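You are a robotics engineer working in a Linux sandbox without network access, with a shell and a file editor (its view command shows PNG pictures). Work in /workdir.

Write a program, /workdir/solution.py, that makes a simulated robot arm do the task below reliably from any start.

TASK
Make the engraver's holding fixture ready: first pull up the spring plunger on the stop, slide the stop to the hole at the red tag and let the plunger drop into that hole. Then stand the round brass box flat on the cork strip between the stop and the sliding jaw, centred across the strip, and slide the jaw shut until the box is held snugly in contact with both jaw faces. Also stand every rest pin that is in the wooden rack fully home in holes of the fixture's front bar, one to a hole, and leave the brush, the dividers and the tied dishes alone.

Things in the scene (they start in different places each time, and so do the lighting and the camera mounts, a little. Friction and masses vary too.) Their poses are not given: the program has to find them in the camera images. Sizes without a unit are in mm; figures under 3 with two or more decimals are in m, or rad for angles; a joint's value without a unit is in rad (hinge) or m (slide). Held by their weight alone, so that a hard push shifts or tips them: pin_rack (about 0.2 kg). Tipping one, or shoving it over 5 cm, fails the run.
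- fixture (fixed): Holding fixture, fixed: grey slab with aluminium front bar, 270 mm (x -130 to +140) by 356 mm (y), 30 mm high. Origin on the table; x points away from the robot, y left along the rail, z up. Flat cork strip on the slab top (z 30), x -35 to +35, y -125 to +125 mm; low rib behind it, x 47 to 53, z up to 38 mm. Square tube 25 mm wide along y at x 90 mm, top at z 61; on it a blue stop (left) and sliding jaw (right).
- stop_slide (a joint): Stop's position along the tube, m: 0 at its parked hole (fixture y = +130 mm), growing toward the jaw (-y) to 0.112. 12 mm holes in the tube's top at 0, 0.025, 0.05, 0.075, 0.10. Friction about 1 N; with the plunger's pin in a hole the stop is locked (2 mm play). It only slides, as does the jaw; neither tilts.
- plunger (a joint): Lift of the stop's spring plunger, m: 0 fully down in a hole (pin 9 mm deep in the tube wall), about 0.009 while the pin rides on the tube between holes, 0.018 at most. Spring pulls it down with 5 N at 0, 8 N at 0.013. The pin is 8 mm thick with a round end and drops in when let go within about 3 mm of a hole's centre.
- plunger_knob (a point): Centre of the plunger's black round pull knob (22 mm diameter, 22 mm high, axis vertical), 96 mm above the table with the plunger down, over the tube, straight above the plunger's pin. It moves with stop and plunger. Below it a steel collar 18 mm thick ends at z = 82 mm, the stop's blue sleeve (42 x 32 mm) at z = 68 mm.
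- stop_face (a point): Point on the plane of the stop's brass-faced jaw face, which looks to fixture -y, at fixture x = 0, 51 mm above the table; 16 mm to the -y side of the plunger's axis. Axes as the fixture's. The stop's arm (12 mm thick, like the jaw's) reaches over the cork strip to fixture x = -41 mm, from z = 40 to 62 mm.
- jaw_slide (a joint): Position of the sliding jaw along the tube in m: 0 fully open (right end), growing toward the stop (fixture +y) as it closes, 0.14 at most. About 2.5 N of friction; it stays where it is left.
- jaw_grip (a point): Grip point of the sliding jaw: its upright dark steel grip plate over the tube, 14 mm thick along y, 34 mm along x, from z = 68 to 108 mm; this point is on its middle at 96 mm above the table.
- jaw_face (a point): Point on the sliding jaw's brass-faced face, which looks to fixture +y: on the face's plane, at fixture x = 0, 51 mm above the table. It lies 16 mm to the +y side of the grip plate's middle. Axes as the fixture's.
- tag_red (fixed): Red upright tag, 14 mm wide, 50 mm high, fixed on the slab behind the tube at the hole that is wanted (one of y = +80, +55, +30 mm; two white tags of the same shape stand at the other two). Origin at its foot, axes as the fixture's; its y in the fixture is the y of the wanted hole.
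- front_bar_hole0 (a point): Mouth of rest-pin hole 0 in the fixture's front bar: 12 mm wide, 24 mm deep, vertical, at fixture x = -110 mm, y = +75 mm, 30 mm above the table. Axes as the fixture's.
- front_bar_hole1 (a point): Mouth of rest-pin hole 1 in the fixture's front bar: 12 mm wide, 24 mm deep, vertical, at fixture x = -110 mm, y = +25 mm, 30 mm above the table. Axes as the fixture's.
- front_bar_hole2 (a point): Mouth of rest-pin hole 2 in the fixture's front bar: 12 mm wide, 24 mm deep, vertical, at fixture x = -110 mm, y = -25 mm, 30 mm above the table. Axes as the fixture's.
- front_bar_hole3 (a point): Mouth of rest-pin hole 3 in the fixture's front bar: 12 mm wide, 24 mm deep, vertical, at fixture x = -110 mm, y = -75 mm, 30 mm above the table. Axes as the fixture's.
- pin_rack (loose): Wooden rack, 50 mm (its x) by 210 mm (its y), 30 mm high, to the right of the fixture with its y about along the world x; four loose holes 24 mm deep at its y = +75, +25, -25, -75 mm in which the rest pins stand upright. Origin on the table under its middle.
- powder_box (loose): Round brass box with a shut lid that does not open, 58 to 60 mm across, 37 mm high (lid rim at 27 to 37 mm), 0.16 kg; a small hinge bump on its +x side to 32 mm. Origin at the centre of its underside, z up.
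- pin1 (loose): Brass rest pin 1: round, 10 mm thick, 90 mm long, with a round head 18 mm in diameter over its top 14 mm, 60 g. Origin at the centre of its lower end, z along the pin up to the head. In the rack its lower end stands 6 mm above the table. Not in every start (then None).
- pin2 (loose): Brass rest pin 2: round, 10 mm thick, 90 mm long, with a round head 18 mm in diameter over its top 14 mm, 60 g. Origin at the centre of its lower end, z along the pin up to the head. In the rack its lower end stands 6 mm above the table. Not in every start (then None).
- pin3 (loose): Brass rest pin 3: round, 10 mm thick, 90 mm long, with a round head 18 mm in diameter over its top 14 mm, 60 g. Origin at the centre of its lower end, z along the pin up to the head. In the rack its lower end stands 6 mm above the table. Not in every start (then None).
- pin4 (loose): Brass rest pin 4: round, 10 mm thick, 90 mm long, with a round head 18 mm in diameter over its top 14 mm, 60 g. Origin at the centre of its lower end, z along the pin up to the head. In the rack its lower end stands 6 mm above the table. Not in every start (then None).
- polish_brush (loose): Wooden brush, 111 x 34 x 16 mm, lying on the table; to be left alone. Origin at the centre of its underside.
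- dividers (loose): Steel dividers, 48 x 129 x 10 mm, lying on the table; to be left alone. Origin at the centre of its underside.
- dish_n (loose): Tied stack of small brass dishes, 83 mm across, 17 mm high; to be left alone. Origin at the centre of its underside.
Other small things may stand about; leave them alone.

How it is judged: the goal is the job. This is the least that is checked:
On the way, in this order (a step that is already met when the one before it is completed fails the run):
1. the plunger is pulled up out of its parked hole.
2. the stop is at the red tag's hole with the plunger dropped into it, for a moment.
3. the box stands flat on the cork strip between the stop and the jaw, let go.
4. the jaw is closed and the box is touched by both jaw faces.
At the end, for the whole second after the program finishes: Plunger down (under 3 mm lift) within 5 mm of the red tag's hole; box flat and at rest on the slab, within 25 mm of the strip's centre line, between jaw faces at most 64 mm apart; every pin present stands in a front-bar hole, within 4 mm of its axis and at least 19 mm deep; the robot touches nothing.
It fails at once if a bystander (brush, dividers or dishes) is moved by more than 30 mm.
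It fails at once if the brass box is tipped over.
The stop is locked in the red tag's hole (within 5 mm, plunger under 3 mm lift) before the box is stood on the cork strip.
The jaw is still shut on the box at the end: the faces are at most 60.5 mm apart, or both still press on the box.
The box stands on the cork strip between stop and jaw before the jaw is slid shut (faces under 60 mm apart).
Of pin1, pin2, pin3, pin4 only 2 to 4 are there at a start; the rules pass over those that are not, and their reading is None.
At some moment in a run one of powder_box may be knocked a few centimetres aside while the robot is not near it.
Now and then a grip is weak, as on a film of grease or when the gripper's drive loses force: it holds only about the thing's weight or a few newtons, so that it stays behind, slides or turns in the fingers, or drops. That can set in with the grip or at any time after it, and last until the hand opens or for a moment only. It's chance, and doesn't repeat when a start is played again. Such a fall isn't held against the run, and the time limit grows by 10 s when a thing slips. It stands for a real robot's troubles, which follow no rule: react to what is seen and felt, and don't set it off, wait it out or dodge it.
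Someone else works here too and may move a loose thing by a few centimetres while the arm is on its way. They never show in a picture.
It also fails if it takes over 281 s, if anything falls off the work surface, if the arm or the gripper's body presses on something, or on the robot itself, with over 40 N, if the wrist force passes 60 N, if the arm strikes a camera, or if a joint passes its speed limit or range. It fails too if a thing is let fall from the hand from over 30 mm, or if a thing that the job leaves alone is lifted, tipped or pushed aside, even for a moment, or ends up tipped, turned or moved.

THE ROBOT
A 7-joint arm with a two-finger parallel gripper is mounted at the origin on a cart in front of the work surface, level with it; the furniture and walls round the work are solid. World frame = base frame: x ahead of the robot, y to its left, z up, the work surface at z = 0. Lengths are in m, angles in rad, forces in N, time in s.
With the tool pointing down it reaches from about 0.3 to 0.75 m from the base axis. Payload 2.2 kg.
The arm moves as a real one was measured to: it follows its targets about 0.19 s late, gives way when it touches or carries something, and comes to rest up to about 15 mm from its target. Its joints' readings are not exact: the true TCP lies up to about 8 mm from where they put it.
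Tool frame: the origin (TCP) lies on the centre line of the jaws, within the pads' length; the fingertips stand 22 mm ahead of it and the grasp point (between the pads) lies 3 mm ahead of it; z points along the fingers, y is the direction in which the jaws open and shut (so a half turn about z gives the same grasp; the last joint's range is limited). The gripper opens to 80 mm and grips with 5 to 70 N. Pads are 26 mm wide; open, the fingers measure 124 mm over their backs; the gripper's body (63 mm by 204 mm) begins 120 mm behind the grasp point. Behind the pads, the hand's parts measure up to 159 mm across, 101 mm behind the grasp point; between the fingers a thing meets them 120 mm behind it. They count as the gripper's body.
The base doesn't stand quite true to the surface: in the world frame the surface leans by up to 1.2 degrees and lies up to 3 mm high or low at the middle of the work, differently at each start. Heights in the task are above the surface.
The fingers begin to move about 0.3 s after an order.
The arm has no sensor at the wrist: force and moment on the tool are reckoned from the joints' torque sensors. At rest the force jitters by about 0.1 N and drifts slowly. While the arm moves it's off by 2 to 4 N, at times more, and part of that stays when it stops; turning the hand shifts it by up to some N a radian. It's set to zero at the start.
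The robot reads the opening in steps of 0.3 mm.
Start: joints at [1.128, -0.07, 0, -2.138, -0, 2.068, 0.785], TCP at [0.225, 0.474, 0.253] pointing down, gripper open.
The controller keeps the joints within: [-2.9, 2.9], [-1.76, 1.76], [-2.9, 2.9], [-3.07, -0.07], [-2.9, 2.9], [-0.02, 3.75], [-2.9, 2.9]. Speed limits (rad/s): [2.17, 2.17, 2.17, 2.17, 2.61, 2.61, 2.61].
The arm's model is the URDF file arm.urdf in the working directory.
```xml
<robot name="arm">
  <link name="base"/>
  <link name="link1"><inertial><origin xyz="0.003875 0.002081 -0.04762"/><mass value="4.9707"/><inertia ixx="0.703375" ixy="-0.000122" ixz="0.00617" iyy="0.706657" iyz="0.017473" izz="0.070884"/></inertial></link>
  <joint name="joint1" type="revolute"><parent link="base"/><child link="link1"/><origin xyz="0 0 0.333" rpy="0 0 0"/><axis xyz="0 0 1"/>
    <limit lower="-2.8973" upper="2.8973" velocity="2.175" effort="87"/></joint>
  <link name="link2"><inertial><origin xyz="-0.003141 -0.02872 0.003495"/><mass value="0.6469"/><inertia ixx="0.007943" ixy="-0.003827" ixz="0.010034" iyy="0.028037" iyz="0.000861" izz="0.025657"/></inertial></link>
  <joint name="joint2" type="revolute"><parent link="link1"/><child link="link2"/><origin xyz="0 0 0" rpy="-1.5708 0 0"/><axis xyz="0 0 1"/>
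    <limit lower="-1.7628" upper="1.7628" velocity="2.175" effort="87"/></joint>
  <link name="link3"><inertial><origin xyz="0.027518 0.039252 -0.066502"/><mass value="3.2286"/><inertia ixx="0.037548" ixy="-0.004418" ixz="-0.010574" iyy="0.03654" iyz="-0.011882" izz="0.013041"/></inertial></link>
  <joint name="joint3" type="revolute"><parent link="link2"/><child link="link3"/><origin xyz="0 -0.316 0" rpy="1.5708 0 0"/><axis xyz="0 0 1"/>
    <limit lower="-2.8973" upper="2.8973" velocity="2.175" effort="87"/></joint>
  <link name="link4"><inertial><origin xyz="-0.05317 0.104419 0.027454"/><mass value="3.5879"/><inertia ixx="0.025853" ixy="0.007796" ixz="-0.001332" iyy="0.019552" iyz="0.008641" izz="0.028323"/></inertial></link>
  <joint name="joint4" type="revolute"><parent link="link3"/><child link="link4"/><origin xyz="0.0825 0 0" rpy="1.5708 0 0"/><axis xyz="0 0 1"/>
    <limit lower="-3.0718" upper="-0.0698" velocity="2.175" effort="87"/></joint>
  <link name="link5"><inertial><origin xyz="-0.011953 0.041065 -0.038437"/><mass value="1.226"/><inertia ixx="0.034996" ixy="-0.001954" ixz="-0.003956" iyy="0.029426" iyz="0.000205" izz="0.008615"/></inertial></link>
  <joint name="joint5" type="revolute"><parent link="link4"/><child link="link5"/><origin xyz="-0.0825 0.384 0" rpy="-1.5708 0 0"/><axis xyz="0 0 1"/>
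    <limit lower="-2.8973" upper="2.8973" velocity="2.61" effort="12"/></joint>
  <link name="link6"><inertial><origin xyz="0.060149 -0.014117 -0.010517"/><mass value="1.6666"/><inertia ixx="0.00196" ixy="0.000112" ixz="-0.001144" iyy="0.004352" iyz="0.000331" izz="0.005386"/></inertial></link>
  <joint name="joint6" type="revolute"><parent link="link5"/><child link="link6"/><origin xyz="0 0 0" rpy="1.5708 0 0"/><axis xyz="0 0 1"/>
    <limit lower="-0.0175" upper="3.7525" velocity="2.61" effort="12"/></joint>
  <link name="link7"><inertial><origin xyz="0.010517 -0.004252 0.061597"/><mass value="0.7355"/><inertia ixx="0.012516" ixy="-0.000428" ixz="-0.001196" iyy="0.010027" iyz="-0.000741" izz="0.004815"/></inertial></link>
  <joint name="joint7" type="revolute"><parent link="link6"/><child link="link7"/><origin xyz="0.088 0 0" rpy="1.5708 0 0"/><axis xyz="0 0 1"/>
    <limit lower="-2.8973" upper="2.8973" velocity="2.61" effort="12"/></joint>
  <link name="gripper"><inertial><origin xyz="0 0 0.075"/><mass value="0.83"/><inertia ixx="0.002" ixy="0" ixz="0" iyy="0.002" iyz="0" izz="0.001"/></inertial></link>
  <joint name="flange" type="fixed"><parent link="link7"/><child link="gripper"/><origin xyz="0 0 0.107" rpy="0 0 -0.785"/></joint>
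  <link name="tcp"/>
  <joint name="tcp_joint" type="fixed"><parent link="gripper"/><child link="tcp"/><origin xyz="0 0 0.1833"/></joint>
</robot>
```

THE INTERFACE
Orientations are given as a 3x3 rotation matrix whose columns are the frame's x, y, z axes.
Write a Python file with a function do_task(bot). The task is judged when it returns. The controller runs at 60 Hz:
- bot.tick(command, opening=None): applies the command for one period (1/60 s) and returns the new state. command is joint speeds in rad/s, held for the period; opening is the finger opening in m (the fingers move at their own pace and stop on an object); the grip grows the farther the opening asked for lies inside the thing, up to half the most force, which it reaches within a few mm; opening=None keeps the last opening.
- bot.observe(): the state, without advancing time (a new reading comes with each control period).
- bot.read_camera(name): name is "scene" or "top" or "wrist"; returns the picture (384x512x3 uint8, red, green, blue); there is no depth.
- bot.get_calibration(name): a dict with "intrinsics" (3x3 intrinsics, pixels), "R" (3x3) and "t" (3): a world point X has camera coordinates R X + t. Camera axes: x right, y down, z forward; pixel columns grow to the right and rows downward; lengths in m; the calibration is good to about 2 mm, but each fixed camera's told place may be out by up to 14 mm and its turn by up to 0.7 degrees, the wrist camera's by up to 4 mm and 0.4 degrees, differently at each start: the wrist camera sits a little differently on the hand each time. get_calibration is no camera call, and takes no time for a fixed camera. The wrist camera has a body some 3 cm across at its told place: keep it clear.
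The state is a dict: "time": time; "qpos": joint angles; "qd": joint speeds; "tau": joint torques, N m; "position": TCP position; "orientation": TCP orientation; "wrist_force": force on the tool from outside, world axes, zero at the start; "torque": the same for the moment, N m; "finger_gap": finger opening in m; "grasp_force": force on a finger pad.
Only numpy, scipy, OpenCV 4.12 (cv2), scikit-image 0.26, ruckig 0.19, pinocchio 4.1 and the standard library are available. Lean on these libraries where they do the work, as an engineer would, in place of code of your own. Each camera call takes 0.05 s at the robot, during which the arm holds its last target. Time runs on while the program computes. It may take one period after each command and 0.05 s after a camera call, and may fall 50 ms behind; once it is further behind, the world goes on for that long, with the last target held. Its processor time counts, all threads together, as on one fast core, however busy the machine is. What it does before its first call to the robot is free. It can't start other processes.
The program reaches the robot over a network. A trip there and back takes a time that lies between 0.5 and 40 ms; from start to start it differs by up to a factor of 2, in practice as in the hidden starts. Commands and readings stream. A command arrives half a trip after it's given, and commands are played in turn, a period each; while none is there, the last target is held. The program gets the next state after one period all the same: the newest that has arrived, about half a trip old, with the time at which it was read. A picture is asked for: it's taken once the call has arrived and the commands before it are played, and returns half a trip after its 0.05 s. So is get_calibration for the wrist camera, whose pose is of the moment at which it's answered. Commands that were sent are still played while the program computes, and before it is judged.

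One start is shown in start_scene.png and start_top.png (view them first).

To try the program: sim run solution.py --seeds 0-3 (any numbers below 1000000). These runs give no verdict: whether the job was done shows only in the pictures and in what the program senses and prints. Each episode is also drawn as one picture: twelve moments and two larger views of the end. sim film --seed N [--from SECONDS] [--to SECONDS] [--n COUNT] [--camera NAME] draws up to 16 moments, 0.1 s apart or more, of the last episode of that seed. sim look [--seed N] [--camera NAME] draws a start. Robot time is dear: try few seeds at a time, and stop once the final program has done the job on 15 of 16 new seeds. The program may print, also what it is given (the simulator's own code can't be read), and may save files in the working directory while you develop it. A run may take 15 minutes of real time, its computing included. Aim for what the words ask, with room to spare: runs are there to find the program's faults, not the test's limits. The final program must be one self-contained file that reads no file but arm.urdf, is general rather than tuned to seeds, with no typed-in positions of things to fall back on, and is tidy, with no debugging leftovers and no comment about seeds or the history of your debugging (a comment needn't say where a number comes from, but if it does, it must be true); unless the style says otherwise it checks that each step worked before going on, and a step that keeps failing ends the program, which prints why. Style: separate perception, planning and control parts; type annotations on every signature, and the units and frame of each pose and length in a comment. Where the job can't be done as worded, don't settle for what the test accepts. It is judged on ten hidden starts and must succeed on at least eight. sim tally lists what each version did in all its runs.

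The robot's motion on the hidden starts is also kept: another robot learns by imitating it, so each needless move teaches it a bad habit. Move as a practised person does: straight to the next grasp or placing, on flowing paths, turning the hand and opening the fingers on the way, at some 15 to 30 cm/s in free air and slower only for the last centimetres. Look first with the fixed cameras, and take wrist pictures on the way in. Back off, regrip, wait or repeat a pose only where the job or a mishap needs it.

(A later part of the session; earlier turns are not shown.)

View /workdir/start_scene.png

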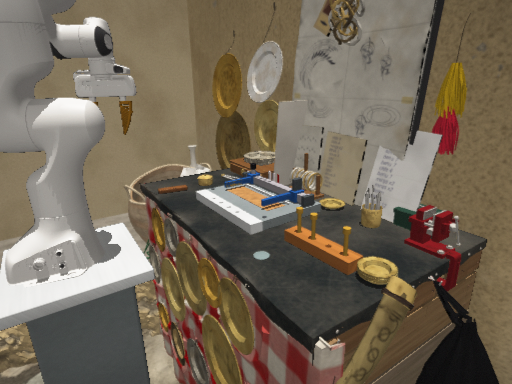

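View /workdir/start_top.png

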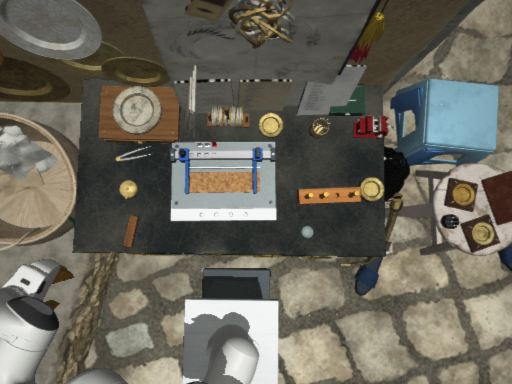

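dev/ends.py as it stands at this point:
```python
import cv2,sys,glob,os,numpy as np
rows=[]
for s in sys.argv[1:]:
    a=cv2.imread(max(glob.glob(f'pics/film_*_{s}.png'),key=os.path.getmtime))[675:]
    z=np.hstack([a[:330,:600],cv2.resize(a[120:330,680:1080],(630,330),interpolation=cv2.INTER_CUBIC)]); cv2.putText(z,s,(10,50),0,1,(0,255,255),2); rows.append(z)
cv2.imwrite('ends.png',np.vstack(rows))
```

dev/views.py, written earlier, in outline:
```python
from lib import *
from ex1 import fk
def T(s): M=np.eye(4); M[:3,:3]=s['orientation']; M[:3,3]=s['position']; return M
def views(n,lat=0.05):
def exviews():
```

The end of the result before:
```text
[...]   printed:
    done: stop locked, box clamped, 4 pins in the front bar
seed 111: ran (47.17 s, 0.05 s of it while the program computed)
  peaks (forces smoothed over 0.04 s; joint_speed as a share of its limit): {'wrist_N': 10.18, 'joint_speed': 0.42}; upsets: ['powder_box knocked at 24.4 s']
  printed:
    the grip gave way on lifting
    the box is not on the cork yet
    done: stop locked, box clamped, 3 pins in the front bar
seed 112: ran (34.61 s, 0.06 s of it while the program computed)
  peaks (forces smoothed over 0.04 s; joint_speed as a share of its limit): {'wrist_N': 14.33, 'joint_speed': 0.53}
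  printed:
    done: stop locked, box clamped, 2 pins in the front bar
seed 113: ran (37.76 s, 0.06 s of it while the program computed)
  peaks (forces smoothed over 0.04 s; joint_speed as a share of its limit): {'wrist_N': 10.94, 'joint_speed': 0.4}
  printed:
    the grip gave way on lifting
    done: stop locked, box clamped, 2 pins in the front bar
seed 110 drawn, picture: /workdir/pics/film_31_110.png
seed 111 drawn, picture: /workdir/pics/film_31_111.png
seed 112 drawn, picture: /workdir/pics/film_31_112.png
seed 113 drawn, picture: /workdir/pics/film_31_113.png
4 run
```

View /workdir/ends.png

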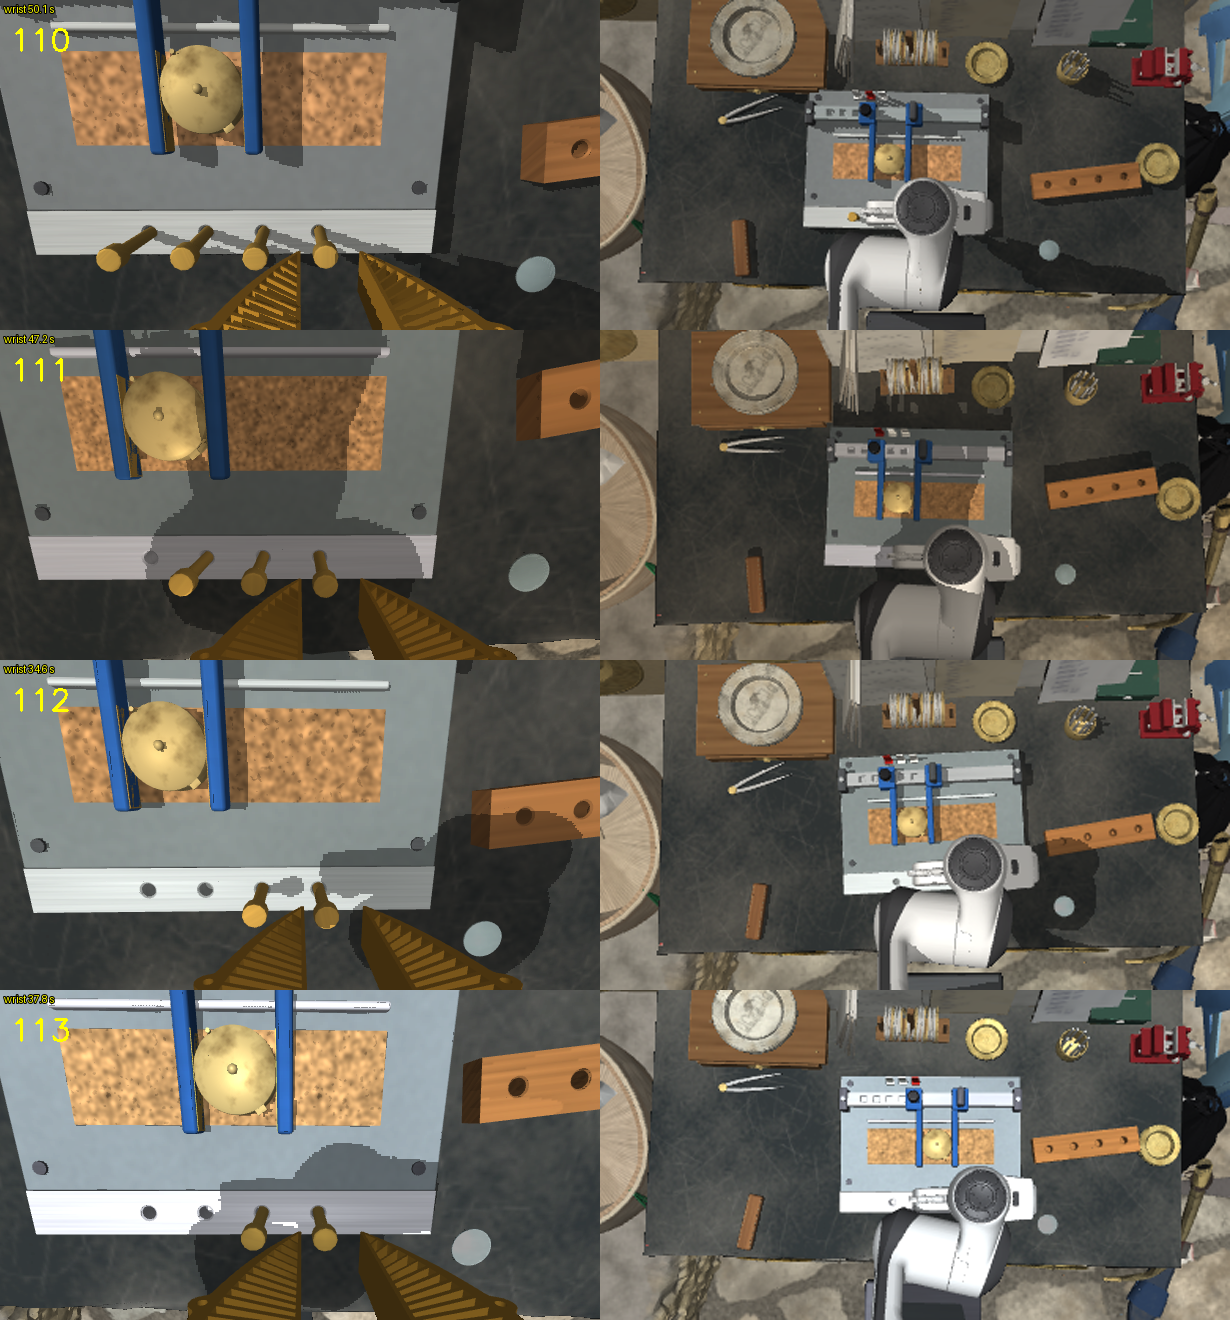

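```bash
cd /workdir && sim run solution.py --seeds 114-119 && python dev/ends.py 114 115 116 117 118 119
```

View /workdir/ends.png

```text
seed 114: ran (41.69 s, 0.07 s of it while the program computed)
  peaks (forces smoothed over 0.04 s; joint_speed as a share of its limit): {'wrist_N': 10.71, 'joint_speed': 0.47}
  printed:
    done: stop locked, box clamped, 3 pins in the front bar
seed 115: ran (69.67 s, 0.06 s of it while the program computed)
  peaks (forces smoothed over 0.04 s; joint_speed as a share of its limit): {'wrist_N': 10.42, 'joint_speed': 0.59}; upsets: ['powder_box knocked at 19.2 s']
  printed:
    gave up: a pin could not be brought to the front bar
seed 116: ran (38.32 s, 0.06 s of it while the program computed)
  peaks (forces smoothed over 0.04 s; joint_speed as a share of its limit): {'wrist_N': 12.1, 'joint_speed': 0.46}
  printed:
    done: stop locked, box clamped, 2 pins in the front bar
seed 117: ran (34.46 s, 0.07 s of it while the program computed)
  peaks (forces smoothed over 0.04 s; joint_speed as a share of its limit): {'wrist_N': 11.62, 'joint_speed': 0.45}; upsets: ['powder_box was moved 29 mm at 1.7 s']
  printed:
    done: stop locked, box clamped, 2 pins in the front bar
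seed 118: ran (34.94 s, 0.11 s of it while the program computed)
  peaks (forces smoothed over 0.04 s; joint_speed as a share of its limit): {'wrist_N': 10.81, 'joint_speed': 0.51}; upsets: ['powder_box was moved 15 mm at 1.9 s']
  printed:
    done: stop locked, box clamped, 2 pins in the front bar
seed 119: ran (50.53 s, 0.08 s of it while the program computed)
  peaks (forces smoothed over 0.04 s; joint_speed as a share of its limit): {'wrist_N': 12.85, 'joint_speed': 0.44}; upsets: ['powder_box was moved 27 mm at 8.3 s', 'powder_box knocked at 35.1 s']
  printed:
    done: stop locked, box clamped, 4 pins in the front bar
seed 114 drawn, picture: /workdir/pics/film_37_114.png
seed 115 drawn, picture: /workdir/pics/film_37_115.png
seed 116 drawn, picture: /workdir/pics/film_37_116.png
seed 117 drawn, picture: /workdir/pics/film_37_117.png
seed 118 drawn, picture: /workdir/pics/film_37_118.png
seed 119 drawn, picture: /workdir/pics/film_37_119.png
6 run
```

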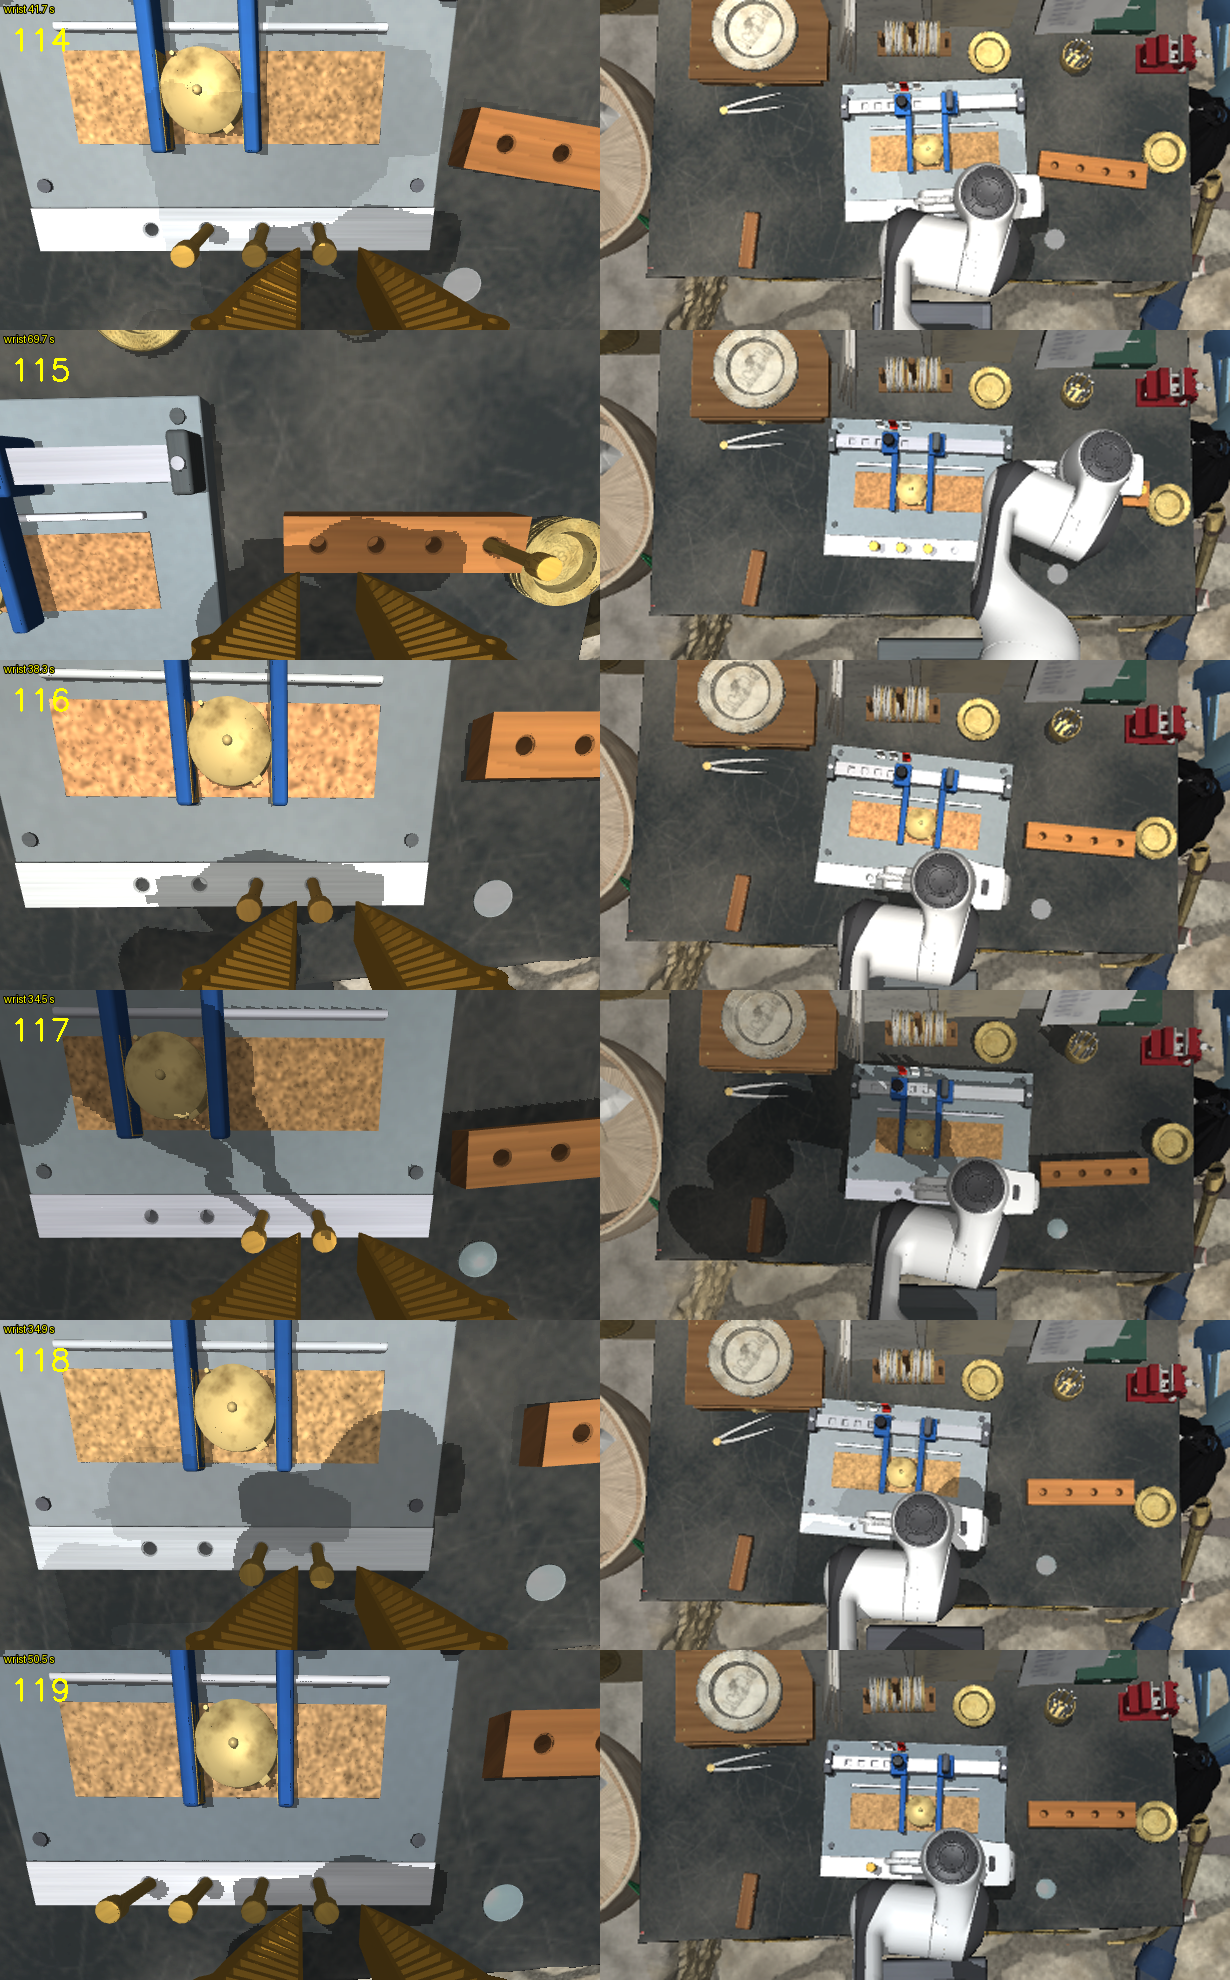

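```bash
cd /workdir && sim run dev/run.py --seeds 115-116 | tee out.txt; for L in $(grep -o "r[0-9]\{8\}" out.txt); do echo $L;  python dev/replay.py $L 40 52 | awk '/^#/{split($2,a,"=");t=a[2]} t<55' | grep  "^#\|pins_shown\|find_head\|hue_of\|None" | tr '\n' ' ' | tr -s ' ' | sed 's/#/\n#/g' | cut -c1-200; cp v0.png v_$L.png; done
```

```text
seed 115: ran (69.88 s, 0.09 s of it while the program computed)
  peaks (forces smoothed over 0.04 s; joint_speed as a share of its limit): {'wrist_N': 10.41, 'joint_speed': 0.59}; upsets: ['powder_box knocked at 19.2 s']
  printed:
    LOG r27466663
    [68.5] gave up: a pin could not be brought to the front bar
seed 116: ran (38.33 s, 0.08 s of it while the program computed)
  peaks (forces smoothed over 0.04 s; joint_speed as a share of its limit): {'wrist_N': 12.23, 'joint_speed': 0.46}
  printed:
    LOG r27465418
    [36.9] done: stop locked, box clamped, 2 pins in the front bar
seed 115 drawn, picture: /workdir/pics/film_39_115.png
seed 116 drawn, picture: /workdir/pics/film_39_116.png
2 run
r27466663
 hue_of 0.4586827732858667 5ms pins_shown [1. 1. 1. 1.] 0ms 
#0 t=2.38 speed 0.252 
#1 t=2.84 speed 0.140 
#2 t=6.83 speed 0.072 
#3 t=8.04 speed 0.289 hue_of 0.5002560479346552 0ms 
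#4 t=8.49 speed 0.151 hue_of 0.5 0ms 
#5 t=11.59 speed 0.136 
#6 t=14.49 speed 0.157 hue_of 0.4985728977572499 0ms 
#7 t=14.94 speed 0.077 hue_of 0.5032997144870891 0ms 
#8 t=18.27 speed 0.057 find_slider None 0ms 
#9 t=19.23 speed 0.285 fit_rack None 54/58 3ms fit_rack None 51/62 4ms 
#10 t=19.68 speed 0.167 hue_of 0.47234489018838655 0ms pins_shown [1. 1. 1. 1.] 0ms find_head [557.6, -256.6, 99.0, -1.43, 0.58, -3.52] 6ms 
#11 t=22.90 speed 0.123 
#12 t=23.33 speed 0.045 
#13 t=26.77 speed 0.248 hue_of 0.47573448418622744 0ms pins_shown [0.015 1. 1. 1. ] 0ms find_head [552.4, -308.6, 101.1, -1.43, 0.46, -3.5] 6ms 
#14 t=27.22 speed 0.102 hue_of 0.4751989869612323 0ms pins_shown [0.0088 1. 1. 1. ] 0ms find_head [550.4, -308.1, 99.8, -1.79, 0.67, -3.46] 6ms 
#15 t=30.45 speed 0.126 
#16 t=30.88 speed 0.041 
#17 t=34.35 speed 0.245 hue_of 0.49303001696492094 0ms pins_shown [0.1069 0.0053 1. 1. ] 0ms find_head [548.6, -358.6, 101.6, -1.52, 0.6, -3.5] 6ms 
#18 t=34.81 speed 0.094 hue_of 0.48058465926394806 0ms pins_shown [0.6006 0.0732 1. 1. ] 0ms find_head [564.1, -256.9, 97.5, -1.81, 0.76, -3.53] 6ms 
#19 t=35.42 speed 0.152 hue_of 0.46788429844870894 0ms pins_shown [0. 0. 1. 1.] 0ms find_head [548.5, -356.7, 101.3, -1.88, 0.77, -3.47] 6ms 
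#20 t=36.19 speed 0.016 hue_of 0.5127326180761402 0ms pins_shown [0.6539 0.1919 1. 1. ] 0ms find_head None 6ms 
#21 t=37.16 speed 0.004 hue_of 0.4685179750904742 0ms pins_shown [0.0054 0. 1. 1. ] 0ms find_head [548.1, -357.9, 101.5, -1.91, 0.75, -3.44] 7ms 
#22 t=37.39 speed 0.065 hue_of 0.4690833837502653 0ms pins_shown [0. 0. 1. 1.] 0ms find_head [548.2, -358.1, 101.7, -1.9, 0.71, -3.43] 6ms 
#23 t=37.84 speed 0.206 hue_of 0.46975091354852094 0ms pins_shown [0.0115 0.0841 1. 1. ] 0ms find_head [546.9, -358.9, 100.8, -2.02, 0.79, -3.56] 8ms 
#24 t=41.08 speed 0.126 
#25 t=41.52 speed 0.040 
#26 t=44.93 speed 0.246 hue_of 0.5149144866032793 0ms pins_shown [0.2951 0.1074 0.118 1. ] 0ms find_head [543.9, -410.3, 102.3, -1.47, 0.61, -3.46] 11ms 
#27 t=45.38 speed 0.105 hue_of 0.5643172926844803 0ms pins_shown [0.6818 0.417 0.2338 0.9115] 0ms find_head None 6ms 
#28 t=46.25 speed 0.081 hue_of 0.46706434371142314 0ms pins_shown [0. 0. 0.0081 1. ] 0ms find_head None 6ms 
#29 t=47.25 speed 0.016 fit_fixture None 0ms hue_of 0.5859177618754351 0ms pins_shown [0.6848 0.4569 0.1698 0.9004] 0ms find_head None 6ms 
#30 t=48.45 speed 0.002 hue_of 0.4671151895430917 0ms pins_shown [0.0177 0. 0.0183 1. ] 0ms find_head None 6ms 
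#31 t=48.93 speed 0.213 hue_of 0.46724973855318336 0ms pins_shown [0. 0.0054 0. 1. ] 0ms find_head None 6ms 
#32 t=49.38 speed 0.188 hue_of 0.47563255473511157 0ms pins_shown [0.7 0.5862 0.4421 1. ] 0ms find_head None 6ms 
#33 t=50.25 speed 0.081 hue_of 0.4670701176293588 0ms pins_shown [0.0013 0.0157 0. 1. ] 0ms find_head None 6ms 
#34 t=51.26 speed 0.014 fit_fixture None 0ms hue_of 0.5899917896935756 0ms pins_shown [0.6883 0.4622 0.1462 0.8693] 0ms find_head None 6ms 
#35 t=52.46 speed 0.004 hue_of 0.4674819534293222 0ms pins_shown [0.0069 0. 0.0206 1. ] 0ms find_head None 6ms 
#36 t=52.94 speed 0.215 hue_of 0.4672381612283157 0ms pins_shown [0.0109 0. 0. 1. ] 0ms find_head None 6ms 
#37 t=53.39 speed 0.187 hue_of 0.475812133203167 0ms pins_shown [0.7 0.5752 0.505 1. ] 0ms find_head None 7ms 
#38 t=54.26 speed 0.085 hue_of 0.4662077346508479 0ms pins_shown [0. 0.0538 0.0141 1. ] 0ms find_head None 6ms 
r27465418
 hue_of 0.462728321964504 5ms pins_shown [0. 0. 0.9961 0.9509] 0ms 
#0 t=2.43 speed 0.246 
#1 t=2.89 speed 0.146 
#2 t=7.06 speed 0.070 
#3 t=8.53 speed 0.278 hue_of 0.712990931718829 0ms 
#4 t=8.97 speed 0.146 hue_of 0.5 0ms 
#5 t=12.34 speed 0.114 
#6 t=15.28 speed 0.133 hue_of 0.5105739114019631 0ms 
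#7 t=15.72 speed 0.068 hue_of 0.532480480256473 0ms 
#8 t=18.89 speed 0.053 find_slider None 0ms 
#9 t=20.10 speed 0.287 hue_of 0.4787742178651974 0ms pins_shown [ 0. nan 1. 1.] 0ms find_head [517.7, -365.8, 102.7, -0.62, 0.28, -3.51] 6ms 
#10 t=20.55 speed 0.167 hue_of 0.465865630861856 0ms pins_shown [0.0006 0. 1. 1. ] 0ms find_head None 6ms 
#11 t=20.80 speed 0.018 hue_of 0.46860803708247806 0ms pins_shown [0.3185 0. 1. 1. ] 0ms find_head [519.4, -359.7, 101.5, -1.26, 0.23, -3.47] 6ms 
#12 t=23.93 speed 0.128 
#13 t=24.37 speed 0.038 
#14 t=27.67 speed 0.258 hue_of 0.5377642428995749 0ms pins_shown [0.0662 0.0976 0.1578 0.712 ] 0ms find_head [517.5, -415.5, 103.8, -0.66, -0.21, -3.53] 6ms 
#15 t=28.12 speed 0.121 hue_of 0.46784961306719564 0ms pins_shown [0.3676 0.5335 0. 1. ] 0ms find_head None 6ms 
#16 t=28.73 speed 0.159 hue_of 0.46714243577838704 0ms pins_shown [0.2222 0. 0. 1. ] 0ms find_head [515.6, -408.2, 103.2, -0.97, 0.0, -3.49] 6ms 
#17 t=29.47 speed 0.011 fit_fixture None 0ms hue_of 0.4733357542832119 0ms pins_shown [0.3441 0.5671 0. 1. ] 0ms find_head None 6ms 
#18 t=30.43 speed 0.002 hue_of 0.4682451496694243 0ms pins_shown [0. 0. 0.4207 1. ] 0ms find_head [516.7, -408.2, 103.1, -1.14, 0.06, -3.42] 6ms 
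#19 t=30.64 speed 0.050 hue_of 0.47018343071227037 0ms pins_shown [0. 0. 0.4069 1. ] 0ms find_head [517.0, -408.4, 103.4, -1.19, 0.11, -3.42] 6ms 
#20 t=31.09 speed 0.206 hue_of 0.4667361005840552 0ms pins_shown [0.3238 0. 0. 1. ] 0ms find_head [515.0, -412.7, 102.9, -1.22, 0.18, -3.46] 6ms 
#21 t=34.21 speed 0.129 
#22 t=34.64 speed 0.046 
#23 t=36.94 speed 0.005 pins_shown [0. 0. 1. 1.] 0ms hue_of 0.5173778235112568 0ms 
Traceback (most recent call last):
  File "/workdir/dev/replay.py", line 49, in <module>
    L=np.array(L); L=L[(L[:,0]>=t0)&(L[:,0]<=t1)]; L=L[np.r_[True,np.diff(L[:,0])>0]]; t=L[:,0]
                                                     ~^^^^^^^^^^^^^^^^^^^^^^^^^^^^^^^
IndexError: boolean index did not match indexed array along axis 0; size of axis is 0 but size of corresponding boolean axis is 1
```

```bash
cd /workdir && python - <<'E'
import sys; sys.path.insert(0,'dev')
from views import *
out=[]
for n,ks in (('r27466663',(18,20,26,27,28,29,31,32)),('r27465418',(10,14,15,17))):
    V=views(n,.046)
    for k in ks:
        a=V[k+1].rgb[100:260,100:480]; y=S.yellowness(a)
        h=cv2.applyColorMap((np.clip((y-.35)/.45,0,1)*255).astype('u1'),cv2.COLORMAP_JET)*(S.is_warm(a)>.5)[...,None]
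        z=cv2.resize(np.vstack([a[...,::-1],h]).astype('u1'),None,fx=1.6,fy=1.6); cv2.putText(z,f'{n[-3:]} {k}',(5,20),0,.7,(255,255,0),2); out.append(z)
sheet(out,'v0.png',3)
E
```

View /workdir/v0.png

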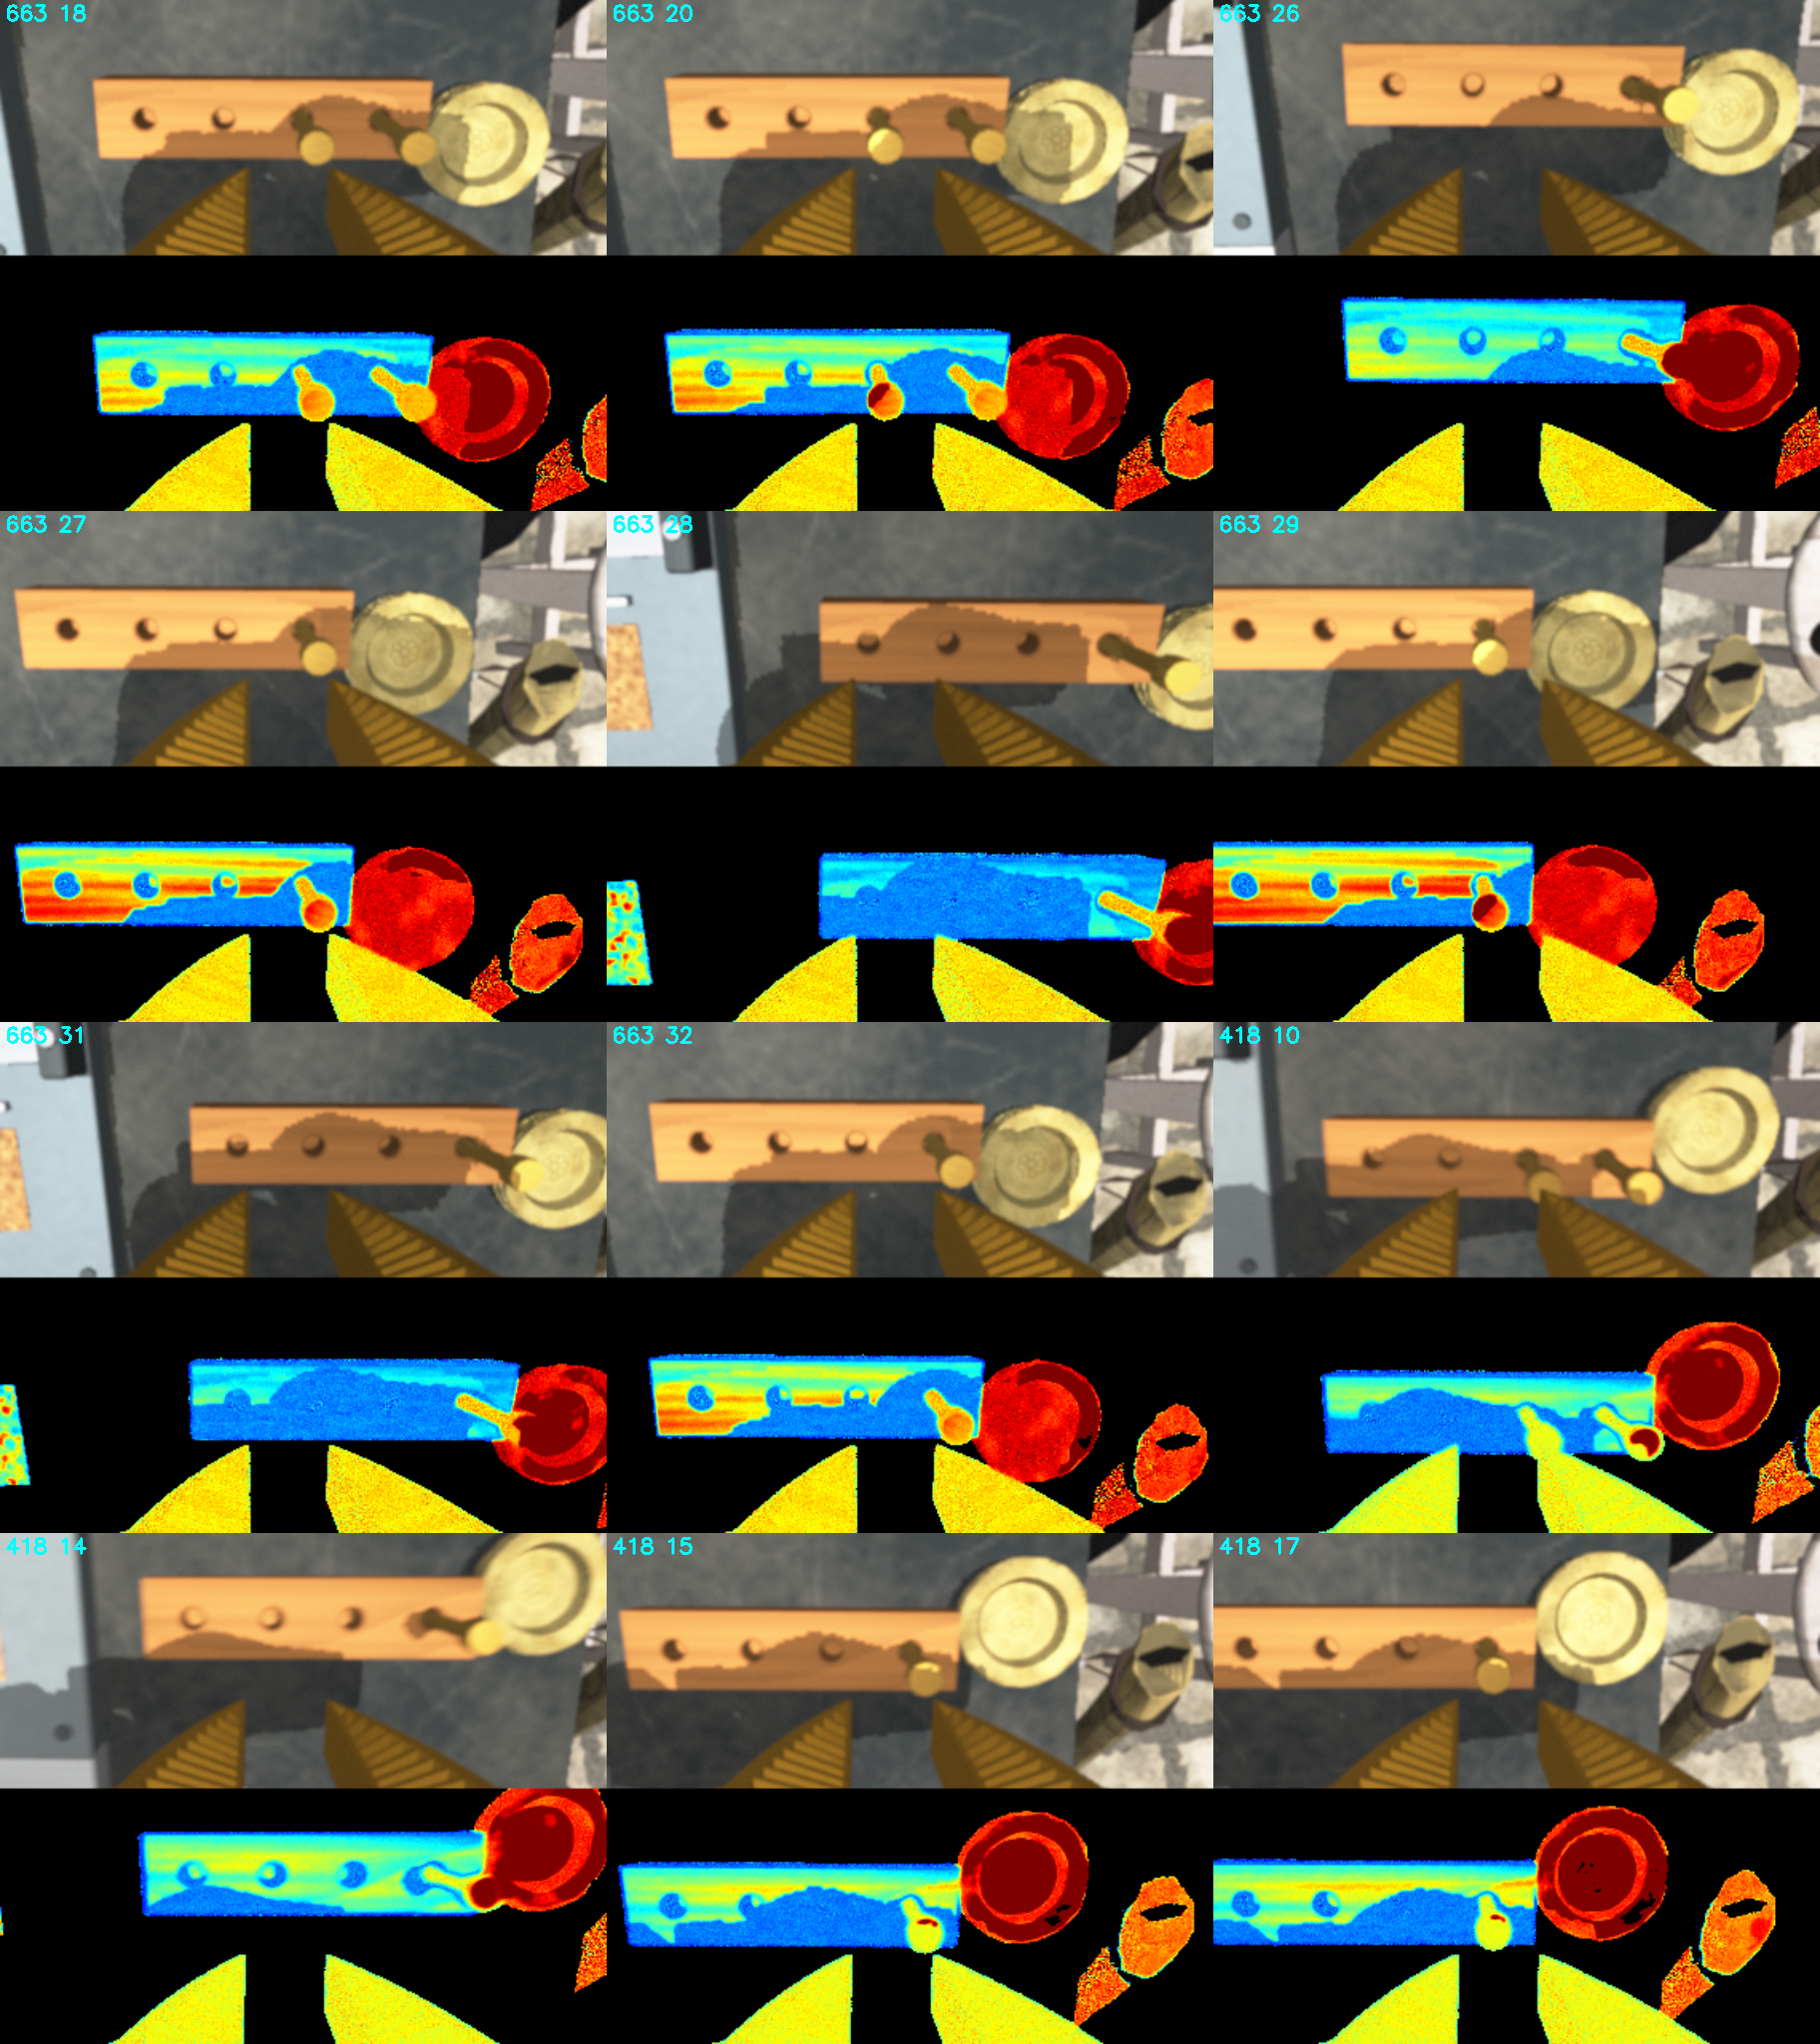

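```bash
cd /workdir && cat > dev/t16.py <<'E'
import sys,glob; sys.path.insert(0,'dev')
from views import *
np.set_printoptions(precision=2,suppress=True,linewidth=200)
for n in 'r22194935 r22764506 r22763095 r23364569 r23364631 r24112096 r24112100 r25563629 r27466663 r27465418'.split():
  V=views(n,.046); s=S.Scene(V[0]); W=[];H=[];F=[]
  for k,v in enumerate(V[1:],1):
    s.see_fixture(v)
    if k<8 or S.local(s.fixture,v.eye)[1]>-.2 or not s.see_rack(v): continue
    R=s.fixture@s.rack
    g=np.stack(np.broadcast_arrays(np.linspace(.010,.021,5)[:,None],np.linspace(-.095,.095,40),.03),-1); c,m=v.sample(S.apply(R,g)); W.append(c[m])
    if s.next_pin() not in s.heads: continue
    T_=s.fixture@s.pin_top(s.next_pin()); g=np.stack(np.broadcast_arrays(np.linspace(-.004,.004,5)[:,None],np.linspace(-.004,.004,5),0),-1); c,m=v.sample(S.apply(T_,g)); H.append(c[m])
  W,H=np.vstack(W),np.vstack(H); print(n)
  for nm,X in (('wood',W),('head',H)):
    for cl,m in (('free',X[:,0]<240),('clip',X[:,0]>=240)):
        if m.sum()>10: print('  ',nm,cl,m.sum(),'rgb',np.median(X[m],0).astype(int),'maxR',X[m,0].max().astype(int),'G/B',np.percentile(X[m,1]/X[m,2],[3,50,97]),'hue',np.percentile(S.yellowness(X[m]),[3,50,97]),'G',np.percentile(X[m,1],[3,97]).astype(int))
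E
python dev/t16.py
```

```text
r22194935
   wood free 600 rgb [225 152  92] maxR 234 G/B [1.57 1.65 1.68] hue [0.43 0.45 0.47] G [ 82 159]
   head clip 62 rgb [252 225 106] maxR 255 G/B [2.04 2.11 2.16] hue [0.77 0.81 0.9 ] G [214 240]
r22764506
   wood free 1691 rgb [215 146  82] maxR 239 G/B [1.69 1.77 1.82] hue [0.46 0.49 0.53] G [ 66 171]
   wood clip 309 rgb [243 180 101] maxR 251 G/B [1.76 1.78 1.81] hue [0.53 0.55 0.61] G [173 195]
   head free 222 rgb [154 119  54] maxR 236 G/B [2.13 2.2  2.28] hue [0.64 0.65 0.67] G [111 163]
   head clip 21 rgb [251 223 100] maxR 253 G/B [2.2  2.24 2.27] hue [0.74 0.81 0.84] G [204 229]
r22763095
   wood free 977 rgb [98 69 42] maxR 239 G/B [1.58 1.66 1.76] hue [0.46 0.48 0.51] G [ 59 164]
   head free 121 rgb [117  94  45] maxR 235 G/B [2.   2.09 2.23] hue [0.66 0.68 0.72] G [ 81 191]
r23364569
   wood free 1000 rgb [207 137  79] maxR 227 G/B [1.69 1.72 1.76] hue [0.44 0.45 0.46] G [120 150]
   head free 15 rgb [238 190  82] maxR 239 G/B [2.29 2.33 2.37] hue [0.65 0.7  0.71] G [130 194]
   head clip 104 rgb [247 209  90] maxR 253 G/B [2.25 2.31 2.36] hue [0.71 0.76 0.83] G [194 226]
r23364631
   wood free 1014 rgb [174 118  68] maxR 239 G/B [1.69 1.73 1.77] hue [0.46 0.47 0.51] G [103 168]
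   wood clip 386 rgb [246 183 105] maxR 254 G/B [1.72 1.74 1.77] hue [0.52 0.55 0.68] G [173 212]
   head free 100 rgb [148 120  55] maxR 237 G/B [1.8  2.18 2.26] hue [0.68 0.7  0.73] G [108 196]
   head clip 68 rgb [250 227 106] maxR 254 G/B [1.99 2.12 2.21] hue [0.71 0.85 0.91] G [199 241]
r24112096
   wood free 725 rgb [233 164  93] maxR 239 G/B [1.72 1.76 1.79] hue [0.47 0.51 0.53] G [141 173]
   wood clip 669 rgb [244 181 104] maxR 253 G/B [1.72 1.75 1.78] hue [0.53 0.55 0.65] G [173 205]
   head clip 167 rgb [253 236 107] maxR 255 G/B [2.06 2.19 2.31] hue [0.82 0.89 0.94] G [222 246]
r24112100
   wood free 415 rgb [238 163  91] maxR 239 G/B [1.75 1.79 1.83] hue [0.47 0.49 0.5 ] G [154 166]
   wood clip 985 rgb [244 172  96] maxR 251 G/B [1.76 1.79 1.83] hue [0.49 0.51 0.56] G [165 185]
   head free 84 rgb [184 137  62] maxR 239 G/B [2.18 2.27 2.34] hue [0.62 0.63 0.69] G [128 190]
   head clip 91 rgb [253 226 101] maxR 255 G/B [2.16 2.24 2.3 ] hue [0.7  0.83 0.89] G [194 237]
r25563629
   wood free 600 rgb [222 152  88] maxR 232 G/B [1.67 1.73 1.77] hue [0.46 0.48 0.5 ] G [102 162]
   head free 39 rgb [175 137  65] maxR 239 G/B [2.05 2.1  2.21] hue [0.64 0.65 0.74] G [131 201]
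   head clip 36 rgb [244 210  95] maxR 248 G/B [2.15 2.18 2.23] hue [0.73 0.77 0.79] G [200 216]
r27466663
   wood free 1494 rgb [226 153  85] maxR 239 G/B [1.76 1.8  1.84] hue [0.46 0.48 0.52] G [ 95 169]
   wood clip 506 rgb [243 176  98] maxR 250 G/B [1.76 1.79 1.82] hue [0.51 0.54 0.58] G [169 188]
   head free 142 rgb [192 150  68] maxR 238 G/B [2.15 2.21 2.26] hue [0.65 0.66 0.67] G [144 170]
   head clip 98 rgb [250 232 111] maxR 254 G/B [1.76 2.09 2.19] hue [0.6  0.89 0.93] G [194 243]
r27465418
   wood free 153 rgb [233 159  88] maxR 239 G/B [1.77 1.81 1.84] hue [0.46 0.49 0.51] G [106 168]
   wood clip 1215 rgb [248 184 102] maxR 252 G/B [1.78 1.81 1.83] hue [0.52 0.56 0.62] G [170 196]
   head free 57 rgb [183 138  64] maxR 236 G/B [1.6  2.16 2.22] hue [0.59 0.62 0.67] G [132 188]
   head clip 118 rgb [251 220 100] maxR 253 G/B [1.89 2.18 2.23] hue [0.7  0.8  0.83] G [197 228]
```

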